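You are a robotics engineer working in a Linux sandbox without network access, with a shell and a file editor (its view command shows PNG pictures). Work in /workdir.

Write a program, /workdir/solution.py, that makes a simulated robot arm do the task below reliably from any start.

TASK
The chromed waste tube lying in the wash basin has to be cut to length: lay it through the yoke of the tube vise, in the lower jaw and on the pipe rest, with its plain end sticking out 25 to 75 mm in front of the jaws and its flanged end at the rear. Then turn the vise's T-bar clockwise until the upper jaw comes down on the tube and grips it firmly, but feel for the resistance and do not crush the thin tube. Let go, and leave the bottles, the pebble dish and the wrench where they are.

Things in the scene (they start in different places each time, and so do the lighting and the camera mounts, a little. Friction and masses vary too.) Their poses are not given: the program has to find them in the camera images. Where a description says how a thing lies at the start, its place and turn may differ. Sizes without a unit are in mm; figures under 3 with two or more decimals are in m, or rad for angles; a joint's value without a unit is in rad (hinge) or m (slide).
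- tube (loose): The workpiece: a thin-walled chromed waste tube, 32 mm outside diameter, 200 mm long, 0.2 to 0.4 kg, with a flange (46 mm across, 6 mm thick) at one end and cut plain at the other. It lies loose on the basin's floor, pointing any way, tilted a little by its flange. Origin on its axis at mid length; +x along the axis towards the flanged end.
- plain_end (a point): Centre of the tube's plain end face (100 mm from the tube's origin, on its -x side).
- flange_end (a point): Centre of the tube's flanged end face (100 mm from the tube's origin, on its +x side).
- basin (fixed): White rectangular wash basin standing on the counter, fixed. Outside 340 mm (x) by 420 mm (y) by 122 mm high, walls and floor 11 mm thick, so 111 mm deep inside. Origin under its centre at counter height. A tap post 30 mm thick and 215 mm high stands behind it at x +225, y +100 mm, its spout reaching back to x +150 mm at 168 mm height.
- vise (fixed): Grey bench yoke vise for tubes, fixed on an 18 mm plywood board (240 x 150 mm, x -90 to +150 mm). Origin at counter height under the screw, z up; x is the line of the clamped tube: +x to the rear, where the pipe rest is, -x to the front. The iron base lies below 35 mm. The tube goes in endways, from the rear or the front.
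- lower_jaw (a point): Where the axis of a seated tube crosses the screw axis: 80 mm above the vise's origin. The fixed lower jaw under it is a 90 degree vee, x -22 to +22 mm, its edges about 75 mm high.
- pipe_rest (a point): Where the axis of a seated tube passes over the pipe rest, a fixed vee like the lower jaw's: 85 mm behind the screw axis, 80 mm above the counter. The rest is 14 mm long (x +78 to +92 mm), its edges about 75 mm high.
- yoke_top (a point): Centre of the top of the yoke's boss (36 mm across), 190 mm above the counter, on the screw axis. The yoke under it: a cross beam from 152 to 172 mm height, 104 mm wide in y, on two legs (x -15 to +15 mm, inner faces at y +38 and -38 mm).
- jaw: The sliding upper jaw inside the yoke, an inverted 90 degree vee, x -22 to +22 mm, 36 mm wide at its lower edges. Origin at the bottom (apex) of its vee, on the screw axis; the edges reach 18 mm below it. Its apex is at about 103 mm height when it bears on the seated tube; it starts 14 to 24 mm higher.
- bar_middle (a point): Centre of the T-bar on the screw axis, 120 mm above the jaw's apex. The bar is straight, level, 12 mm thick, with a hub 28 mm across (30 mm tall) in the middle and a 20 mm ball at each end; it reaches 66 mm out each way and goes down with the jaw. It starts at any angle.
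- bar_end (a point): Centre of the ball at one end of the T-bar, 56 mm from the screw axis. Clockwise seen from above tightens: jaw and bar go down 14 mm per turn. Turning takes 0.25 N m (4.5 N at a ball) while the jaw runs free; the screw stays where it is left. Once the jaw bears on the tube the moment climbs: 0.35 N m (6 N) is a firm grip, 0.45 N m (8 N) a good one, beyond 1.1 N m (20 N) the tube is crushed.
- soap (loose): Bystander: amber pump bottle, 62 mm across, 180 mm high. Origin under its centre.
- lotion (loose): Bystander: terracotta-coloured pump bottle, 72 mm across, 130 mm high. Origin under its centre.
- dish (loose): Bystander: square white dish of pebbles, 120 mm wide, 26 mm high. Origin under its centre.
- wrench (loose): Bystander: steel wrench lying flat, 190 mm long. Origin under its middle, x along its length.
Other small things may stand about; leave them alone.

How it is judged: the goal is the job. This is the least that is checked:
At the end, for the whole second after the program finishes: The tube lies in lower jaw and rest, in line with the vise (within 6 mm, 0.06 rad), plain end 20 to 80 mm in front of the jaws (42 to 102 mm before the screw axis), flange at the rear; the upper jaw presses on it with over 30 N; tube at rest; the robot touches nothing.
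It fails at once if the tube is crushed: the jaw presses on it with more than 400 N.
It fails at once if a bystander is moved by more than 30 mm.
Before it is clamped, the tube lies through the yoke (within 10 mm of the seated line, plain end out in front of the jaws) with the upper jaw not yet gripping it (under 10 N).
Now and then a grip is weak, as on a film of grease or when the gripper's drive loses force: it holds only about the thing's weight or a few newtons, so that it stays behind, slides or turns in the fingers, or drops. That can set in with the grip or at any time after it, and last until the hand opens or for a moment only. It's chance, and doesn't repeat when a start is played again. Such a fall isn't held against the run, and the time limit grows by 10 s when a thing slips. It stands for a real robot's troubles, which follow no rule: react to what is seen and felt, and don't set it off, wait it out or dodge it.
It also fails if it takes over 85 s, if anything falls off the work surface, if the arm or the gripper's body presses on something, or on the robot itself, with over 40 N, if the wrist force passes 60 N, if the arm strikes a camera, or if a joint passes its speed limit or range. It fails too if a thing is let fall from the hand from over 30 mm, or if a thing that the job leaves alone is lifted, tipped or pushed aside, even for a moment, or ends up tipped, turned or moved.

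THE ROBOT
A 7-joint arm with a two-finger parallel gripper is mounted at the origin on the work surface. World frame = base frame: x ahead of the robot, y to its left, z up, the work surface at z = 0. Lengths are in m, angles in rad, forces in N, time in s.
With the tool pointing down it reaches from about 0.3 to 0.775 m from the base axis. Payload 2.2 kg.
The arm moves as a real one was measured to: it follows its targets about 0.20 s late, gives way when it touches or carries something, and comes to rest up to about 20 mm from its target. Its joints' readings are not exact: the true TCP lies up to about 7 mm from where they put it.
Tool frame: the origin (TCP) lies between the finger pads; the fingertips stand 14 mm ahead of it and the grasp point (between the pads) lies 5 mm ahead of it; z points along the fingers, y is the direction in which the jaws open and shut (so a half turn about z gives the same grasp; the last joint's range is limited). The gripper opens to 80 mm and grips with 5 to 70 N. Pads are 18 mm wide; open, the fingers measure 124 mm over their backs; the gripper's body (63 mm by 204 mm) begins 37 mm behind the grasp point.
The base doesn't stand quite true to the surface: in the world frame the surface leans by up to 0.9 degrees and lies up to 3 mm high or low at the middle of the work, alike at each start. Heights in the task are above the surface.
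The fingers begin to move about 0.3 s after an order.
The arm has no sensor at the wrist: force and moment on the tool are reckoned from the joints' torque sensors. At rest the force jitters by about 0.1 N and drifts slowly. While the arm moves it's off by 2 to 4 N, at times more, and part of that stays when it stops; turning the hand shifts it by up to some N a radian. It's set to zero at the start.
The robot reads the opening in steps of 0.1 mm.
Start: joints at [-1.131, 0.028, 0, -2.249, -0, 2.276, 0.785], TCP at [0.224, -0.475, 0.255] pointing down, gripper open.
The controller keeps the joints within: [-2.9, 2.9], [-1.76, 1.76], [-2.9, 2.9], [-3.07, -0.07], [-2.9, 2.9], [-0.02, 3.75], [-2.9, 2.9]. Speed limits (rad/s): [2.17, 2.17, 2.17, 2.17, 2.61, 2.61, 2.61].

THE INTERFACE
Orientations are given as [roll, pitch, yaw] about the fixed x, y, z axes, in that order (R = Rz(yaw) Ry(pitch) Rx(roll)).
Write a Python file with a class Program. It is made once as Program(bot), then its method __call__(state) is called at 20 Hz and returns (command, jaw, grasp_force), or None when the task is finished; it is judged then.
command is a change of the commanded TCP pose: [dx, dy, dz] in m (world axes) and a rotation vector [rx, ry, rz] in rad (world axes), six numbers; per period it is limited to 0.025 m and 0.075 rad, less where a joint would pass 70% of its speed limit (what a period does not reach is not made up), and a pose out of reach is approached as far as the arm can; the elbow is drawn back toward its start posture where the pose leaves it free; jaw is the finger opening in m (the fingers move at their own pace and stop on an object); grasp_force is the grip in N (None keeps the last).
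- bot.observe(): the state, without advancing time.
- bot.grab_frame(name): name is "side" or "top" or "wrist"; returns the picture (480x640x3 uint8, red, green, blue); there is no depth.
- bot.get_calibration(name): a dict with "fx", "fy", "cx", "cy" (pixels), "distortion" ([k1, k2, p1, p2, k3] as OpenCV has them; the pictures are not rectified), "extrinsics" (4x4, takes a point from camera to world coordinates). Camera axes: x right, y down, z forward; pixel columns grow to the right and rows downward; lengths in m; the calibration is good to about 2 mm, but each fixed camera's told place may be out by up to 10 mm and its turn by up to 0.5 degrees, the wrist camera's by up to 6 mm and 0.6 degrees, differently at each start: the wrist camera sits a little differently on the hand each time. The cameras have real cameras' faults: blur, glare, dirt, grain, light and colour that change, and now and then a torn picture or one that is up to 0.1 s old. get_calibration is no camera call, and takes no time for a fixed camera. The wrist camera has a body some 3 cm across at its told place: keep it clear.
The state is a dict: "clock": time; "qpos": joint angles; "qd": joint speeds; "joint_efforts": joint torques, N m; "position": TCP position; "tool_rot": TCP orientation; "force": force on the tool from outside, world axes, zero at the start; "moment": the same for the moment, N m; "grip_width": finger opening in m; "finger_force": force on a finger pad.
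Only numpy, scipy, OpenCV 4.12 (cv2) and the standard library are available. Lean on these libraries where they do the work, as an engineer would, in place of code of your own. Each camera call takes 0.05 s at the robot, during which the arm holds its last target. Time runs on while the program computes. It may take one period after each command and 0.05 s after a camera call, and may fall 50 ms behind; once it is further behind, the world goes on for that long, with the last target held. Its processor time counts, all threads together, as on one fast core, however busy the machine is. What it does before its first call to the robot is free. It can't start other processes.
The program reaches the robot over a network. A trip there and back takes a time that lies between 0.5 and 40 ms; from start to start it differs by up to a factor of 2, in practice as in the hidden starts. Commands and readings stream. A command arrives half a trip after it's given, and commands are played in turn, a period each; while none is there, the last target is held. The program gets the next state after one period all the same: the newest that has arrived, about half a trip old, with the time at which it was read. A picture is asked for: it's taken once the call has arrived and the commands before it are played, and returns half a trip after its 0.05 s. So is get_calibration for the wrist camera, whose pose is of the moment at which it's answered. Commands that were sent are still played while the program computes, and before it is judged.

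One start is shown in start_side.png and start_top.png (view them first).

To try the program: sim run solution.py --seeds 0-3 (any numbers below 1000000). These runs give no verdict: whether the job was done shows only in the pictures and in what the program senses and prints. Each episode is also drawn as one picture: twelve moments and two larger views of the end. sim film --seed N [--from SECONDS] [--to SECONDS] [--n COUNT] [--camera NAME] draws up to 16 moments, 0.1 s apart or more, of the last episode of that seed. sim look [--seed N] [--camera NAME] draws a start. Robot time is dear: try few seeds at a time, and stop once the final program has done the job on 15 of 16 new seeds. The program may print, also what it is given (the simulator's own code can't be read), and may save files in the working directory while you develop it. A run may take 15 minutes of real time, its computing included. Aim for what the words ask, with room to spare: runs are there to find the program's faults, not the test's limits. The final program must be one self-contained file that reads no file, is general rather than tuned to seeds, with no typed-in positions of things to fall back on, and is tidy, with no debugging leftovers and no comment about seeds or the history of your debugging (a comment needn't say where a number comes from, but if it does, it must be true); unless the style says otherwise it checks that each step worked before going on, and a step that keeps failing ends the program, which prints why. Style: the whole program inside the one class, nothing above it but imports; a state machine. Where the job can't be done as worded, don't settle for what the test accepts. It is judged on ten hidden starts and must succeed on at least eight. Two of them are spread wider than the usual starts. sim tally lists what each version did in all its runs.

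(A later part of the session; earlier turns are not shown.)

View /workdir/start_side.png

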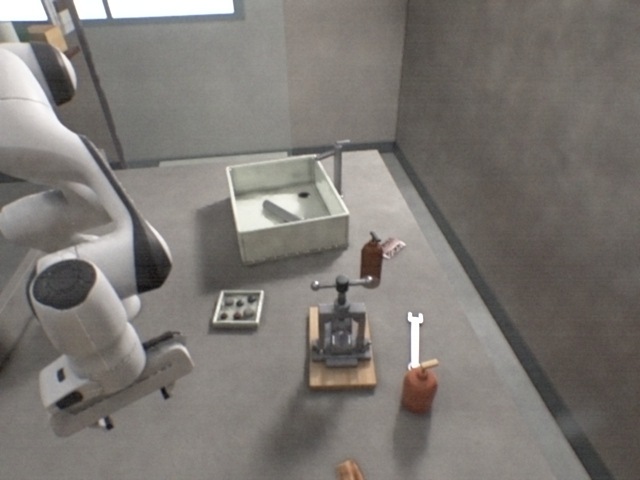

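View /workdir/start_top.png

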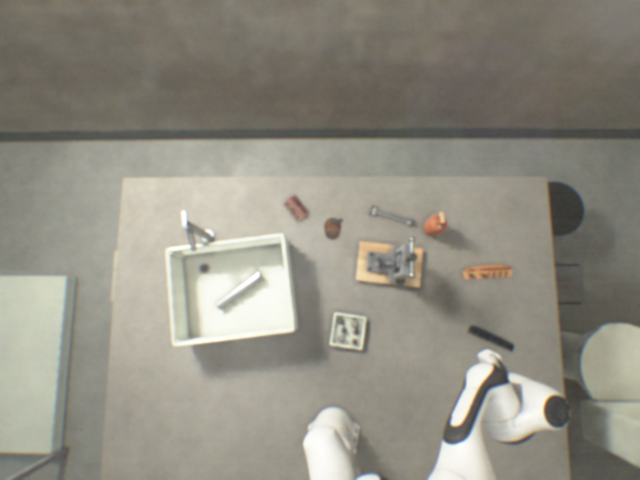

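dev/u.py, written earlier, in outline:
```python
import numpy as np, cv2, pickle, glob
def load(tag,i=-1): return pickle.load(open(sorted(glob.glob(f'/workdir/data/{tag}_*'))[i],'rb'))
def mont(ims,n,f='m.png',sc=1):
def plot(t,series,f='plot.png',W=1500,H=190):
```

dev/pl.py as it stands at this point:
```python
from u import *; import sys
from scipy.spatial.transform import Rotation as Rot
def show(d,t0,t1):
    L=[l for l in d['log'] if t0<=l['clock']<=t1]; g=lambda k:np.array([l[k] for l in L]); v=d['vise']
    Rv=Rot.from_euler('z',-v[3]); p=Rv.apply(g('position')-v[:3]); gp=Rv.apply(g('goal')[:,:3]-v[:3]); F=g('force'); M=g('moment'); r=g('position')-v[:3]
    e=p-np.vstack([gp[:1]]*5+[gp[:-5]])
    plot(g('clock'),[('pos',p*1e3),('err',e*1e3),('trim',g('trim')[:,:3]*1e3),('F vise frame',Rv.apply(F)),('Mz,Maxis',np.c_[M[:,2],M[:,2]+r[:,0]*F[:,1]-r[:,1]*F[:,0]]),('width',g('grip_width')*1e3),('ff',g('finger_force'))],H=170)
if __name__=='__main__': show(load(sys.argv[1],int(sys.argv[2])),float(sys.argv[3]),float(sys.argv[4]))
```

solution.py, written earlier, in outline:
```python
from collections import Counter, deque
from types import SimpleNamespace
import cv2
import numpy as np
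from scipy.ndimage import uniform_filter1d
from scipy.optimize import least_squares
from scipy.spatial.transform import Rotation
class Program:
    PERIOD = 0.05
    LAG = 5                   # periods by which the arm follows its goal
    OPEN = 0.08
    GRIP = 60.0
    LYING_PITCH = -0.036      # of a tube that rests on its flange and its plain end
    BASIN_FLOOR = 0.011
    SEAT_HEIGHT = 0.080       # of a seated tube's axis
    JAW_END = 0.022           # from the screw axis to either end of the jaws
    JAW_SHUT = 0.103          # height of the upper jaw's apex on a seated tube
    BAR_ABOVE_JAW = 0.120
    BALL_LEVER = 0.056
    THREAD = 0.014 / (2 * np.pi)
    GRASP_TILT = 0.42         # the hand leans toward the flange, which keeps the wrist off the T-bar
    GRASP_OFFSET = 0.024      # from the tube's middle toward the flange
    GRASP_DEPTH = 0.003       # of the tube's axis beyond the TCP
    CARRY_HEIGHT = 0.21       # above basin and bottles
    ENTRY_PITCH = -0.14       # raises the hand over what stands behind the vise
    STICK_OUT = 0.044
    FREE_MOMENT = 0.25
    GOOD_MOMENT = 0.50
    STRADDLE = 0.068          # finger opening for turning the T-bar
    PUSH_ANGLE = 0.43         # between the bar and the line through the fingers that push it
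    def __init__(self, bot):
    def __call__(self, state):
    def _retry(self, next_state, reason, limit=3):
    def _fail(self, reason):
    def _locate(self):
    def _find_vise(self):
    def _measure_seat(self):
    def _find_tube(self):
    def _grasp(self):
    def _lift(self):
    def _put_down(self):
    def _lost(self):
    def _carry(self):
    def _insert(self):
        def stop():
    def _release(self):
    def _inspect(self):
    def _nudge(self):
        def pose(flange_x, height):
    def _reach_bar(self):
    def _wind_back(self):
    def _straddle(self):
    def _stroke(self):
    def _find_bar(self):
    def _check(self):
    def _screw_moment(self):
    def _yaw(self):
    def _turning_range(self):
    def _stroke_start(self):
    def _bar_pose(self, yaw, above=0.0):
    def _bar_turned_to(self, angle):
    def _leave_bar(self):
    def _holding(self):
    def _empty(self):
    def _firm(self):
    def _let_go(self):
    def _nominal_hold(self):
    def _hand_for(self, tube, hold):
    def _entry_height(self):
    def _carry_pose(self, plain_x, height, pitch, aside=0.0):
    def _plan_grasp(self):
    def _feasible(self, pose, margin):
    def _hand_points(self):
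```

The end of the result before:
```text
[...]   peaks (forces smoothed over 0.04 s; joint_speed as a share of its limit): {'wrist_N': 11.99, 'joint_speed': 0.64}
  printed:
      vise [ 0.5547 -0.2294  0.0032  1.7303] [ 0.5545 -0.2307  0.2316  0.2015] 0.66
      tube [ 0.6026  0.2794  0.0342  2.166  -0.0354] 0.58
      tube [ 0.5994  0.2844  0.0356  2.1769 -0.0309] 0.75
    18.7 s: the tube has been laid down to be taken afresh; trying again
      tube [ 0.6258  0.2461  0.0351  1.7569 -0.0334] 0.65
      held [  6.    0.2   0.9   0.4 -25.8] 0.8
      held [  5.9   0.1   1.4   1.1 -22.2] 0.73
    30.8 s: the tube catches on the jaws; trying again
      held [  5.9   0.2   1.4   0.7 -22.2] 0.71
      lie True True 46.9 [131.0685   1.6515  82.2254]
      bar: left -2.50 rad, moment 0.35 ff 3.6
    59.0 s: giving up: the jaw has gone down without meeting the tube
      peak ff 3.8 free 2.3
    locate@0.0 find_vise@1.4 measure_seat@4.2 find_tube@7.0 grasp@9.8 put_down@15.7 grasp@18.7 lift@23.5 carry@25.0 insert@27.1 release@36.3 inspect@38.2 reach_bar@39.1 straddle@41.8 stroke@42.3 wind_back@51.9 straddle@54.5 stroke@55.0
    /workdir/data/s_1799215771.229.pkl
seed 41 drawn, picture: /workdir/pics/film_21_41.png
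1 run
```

```bash
cd /workdir/dev; cat > ts.py <<'E'
import sys; sys.path.insert(0,'..')
from u import *; from solution import Program
def get(n): 
    d=pickle.load(open(glob.glob(f'../data/*{n}*')[0],'rb')); P=Program(None); P.mount=d['mount']; return d,P
def V(P,S): P.state=S['st']; P.mount_shift=S['shift']; return P._view(S['im'],S['c'],S['name']!='_locate')
E
python3 - <<'E'
from ts import *
ims=[]
for n in ('632.512','771.229'):
    d,P=get(n); S=d['shots']; S=[s for s in S if s['name']=='_measure_seat'][0]; v=V(P,S); gap=[l['left'] for l in d['log'] if l['stage']=='_find_tube'][0]*P.THREAD
    print(d['vise'],gap); ims.append(draw(P,v,P._jaw_edges(np.r_[d['vise'],gap+.103]),sc=2.5)[:,400:1250])
mont(ims,2)
d,P=get('579.396'); ims=[s['im'] for s in d['shots'][:3]]
d,P=get('698.605'); ims+=[s['im'] for s in d['shots'] if s['name'] in('_lift','_insert')]
d,P=get('771.229'); ims+=[d['shots'][1]['im']]
mont(ims,3,'m2.png')
E
```

View /workdir/m.png

View /workdir/m2.png

```text
[ 0.5537 -0.2803 -0.0014  1.7156  0.0069 -0.016 ] 0.020146425490163947
[ 0.5604 -0.2155 -0.0002  1.7387  0.0116 -0.0137] 0.00557175801387684
```

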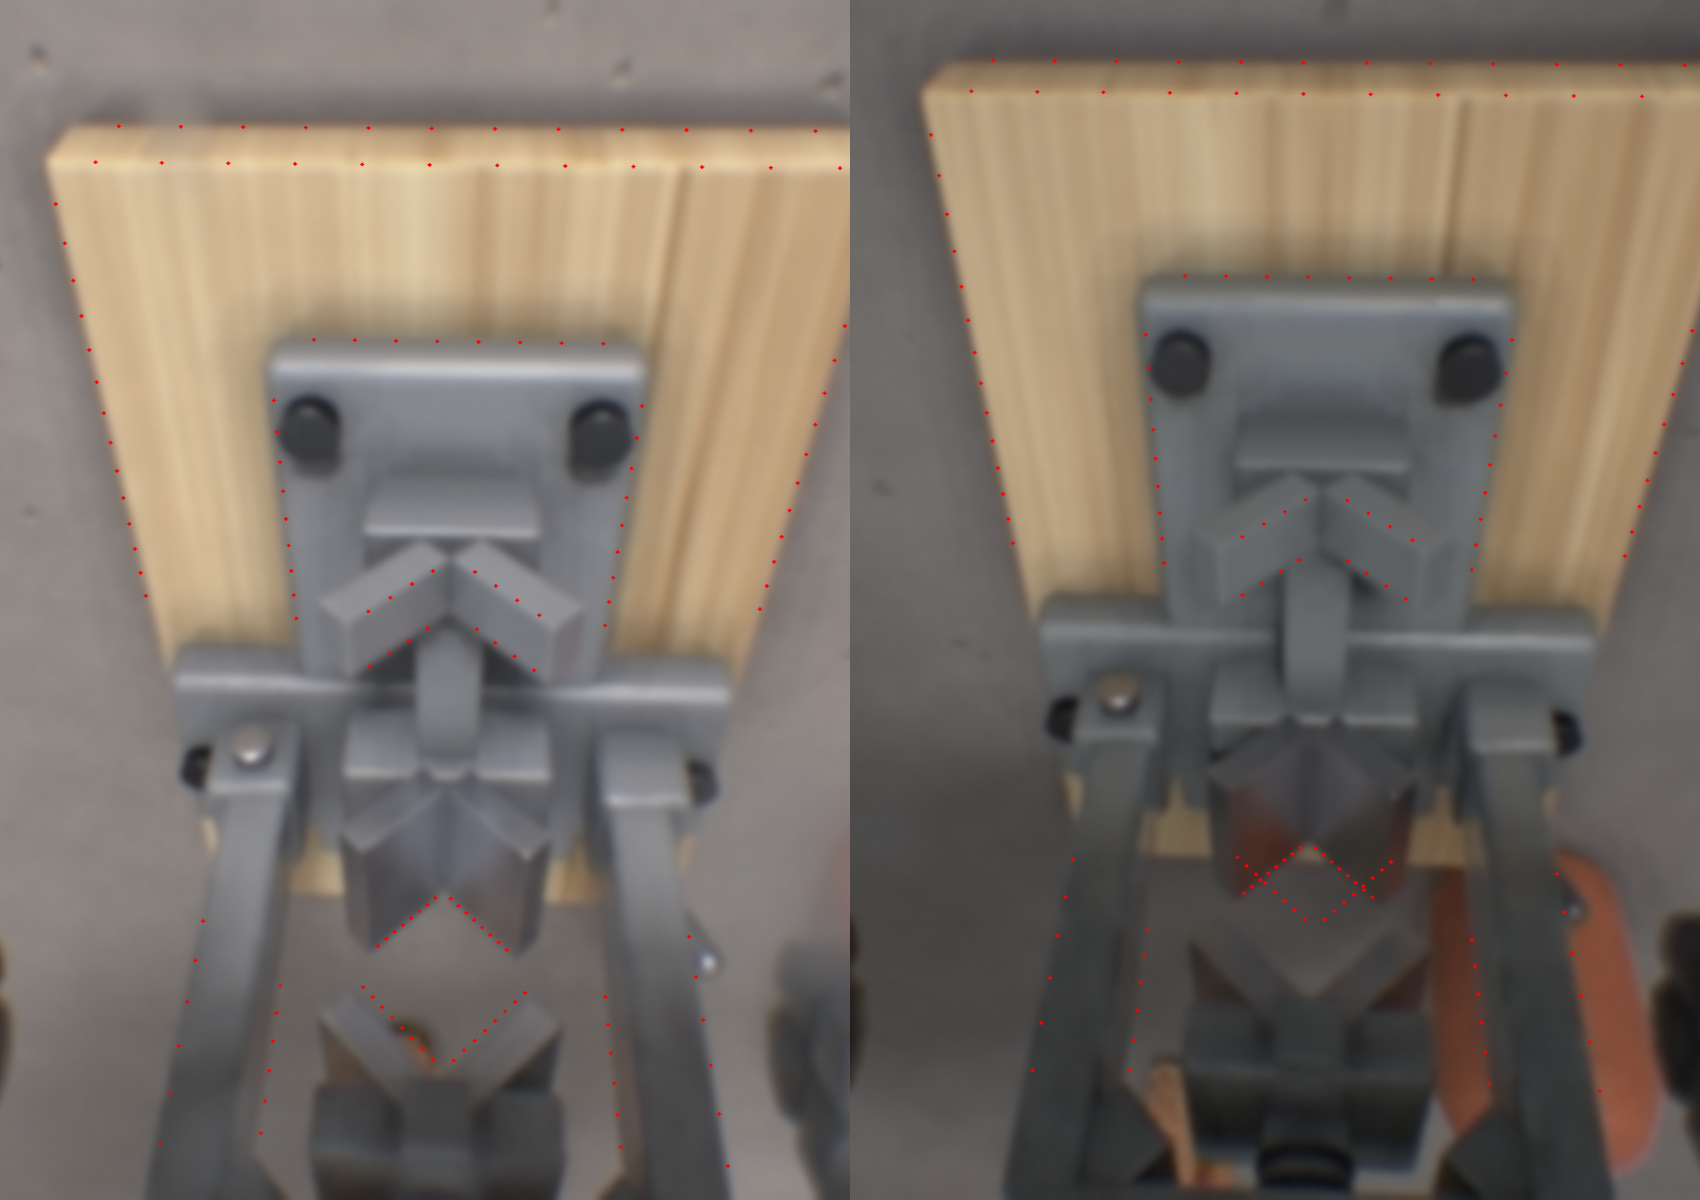

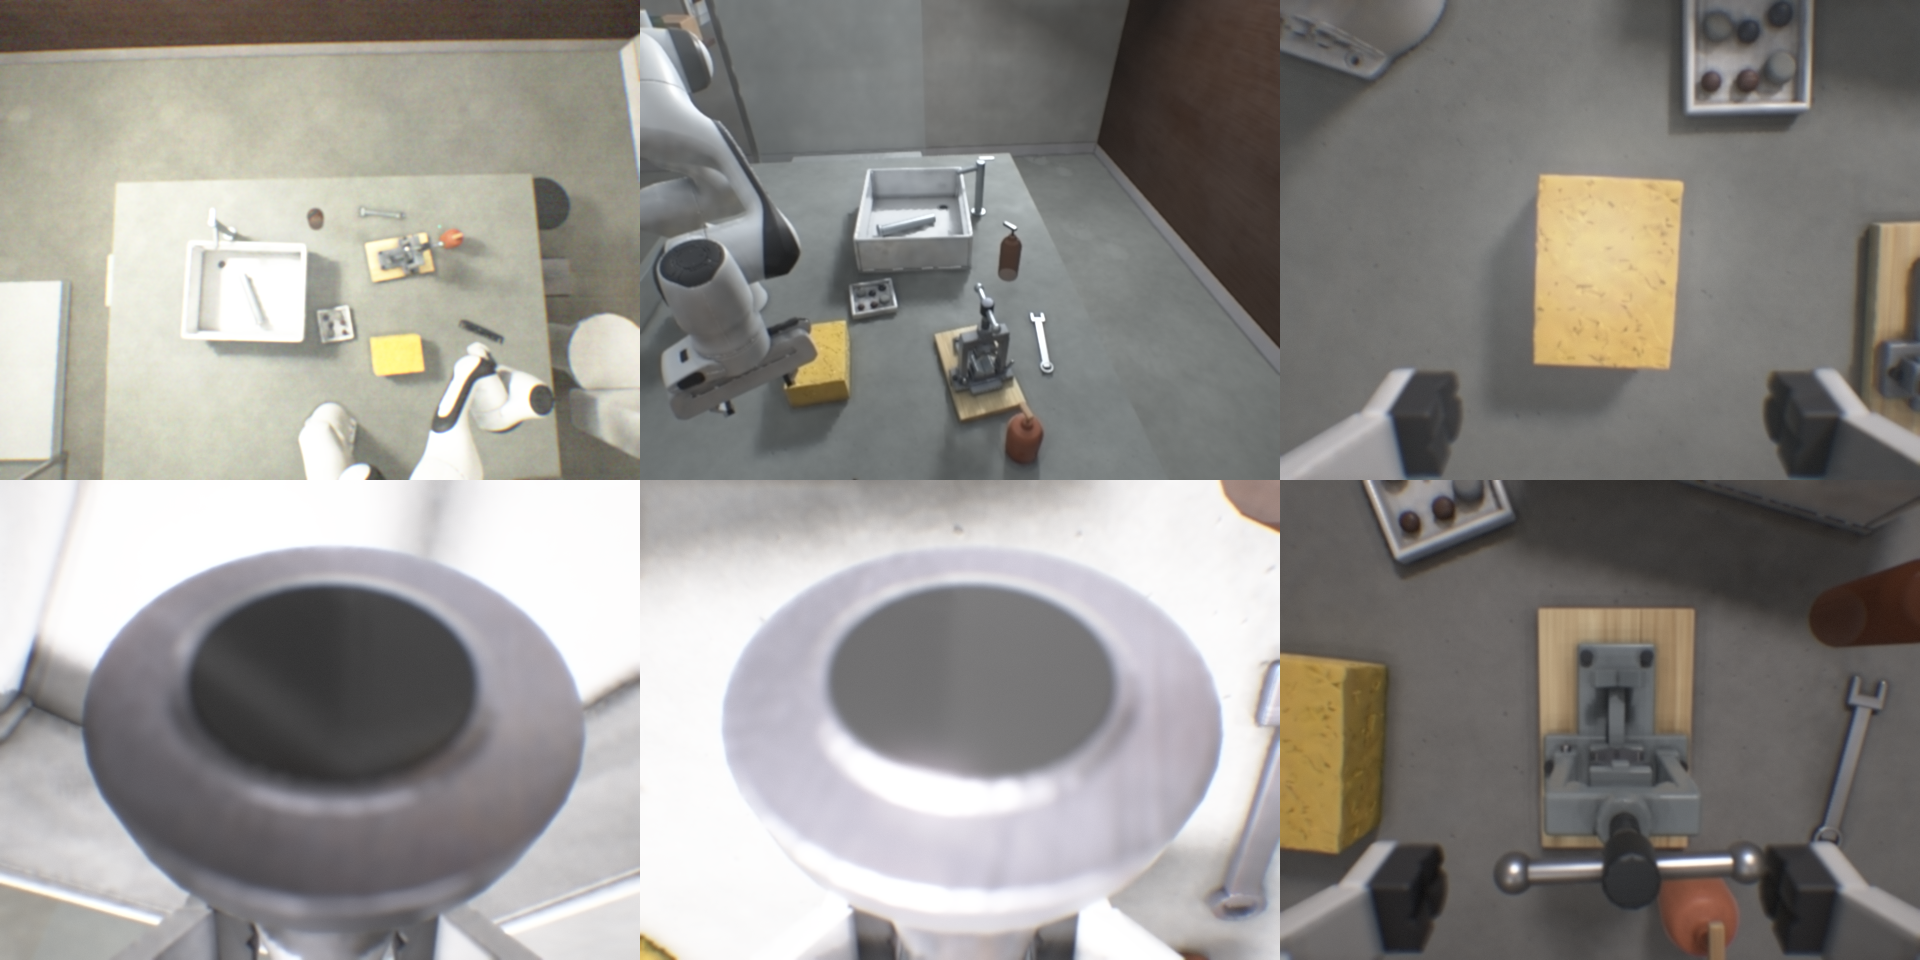

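```bash
cd /workdir/dev; python3 pl.py s -2 13 31; python3 - <<'E'
from ts import *
# average the upper jaw's look over runs with a trustworthy gap, on the plane of its rear face
acc=[]
for n,gap in (('490.351',None),('491.177',None),('623.113',None),('631.052',None),('698.605',None),('632.512',.0225),('771.229',.0145),('167.648',None)):
    d,P=get(n); S=[s for s in d['shots'] if s['name']=='_measure_seat'][0]; v=V(P,S)
    g=gap or ([l['left'] for l in d['log'] if l['stage']=='_find_tube'][0]*P.THREAD if 'left' in d['log'][0] else d['gap']); print(n,g)
    y,z=np.meshgrid(np.arange(-.04,.04,.0002),np.arange(.05,-.03,-.0002))
    im=P._sample(v.image,P._project(v,P._apply(P._frame(*d['vise']),np.dstack([y*0+.022,y,z+g+.103])))); im=np.clip((im-im.min())/(np.ptp(im))*255,0,255).astype(np.uint8)
    for k in range(-30,51,10): cv2.putText(im,str(k),(0,250-k*5+4),0,.35,(255,0,0)); cv2.line(im,(20,250-k*5),(28,250-k*5),(255,0,0)); cv2.line(im,(200+k*5,392),(200+k*5,400),(255,0,0))
    acc.append(im)
mont(acc,4,sc=1.2)
E
```

View /workdir/m.png

View /workdir/plot.png

```text
490.351 0.022091058651846143
491.177 0.024123948090971
623.113 0.0184835236777086
631.052 0.017877631756474735
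698.605 0.02351709756609817
632.512 0.0225
771.229 0.0145
167.648 0.01975490114463005
```

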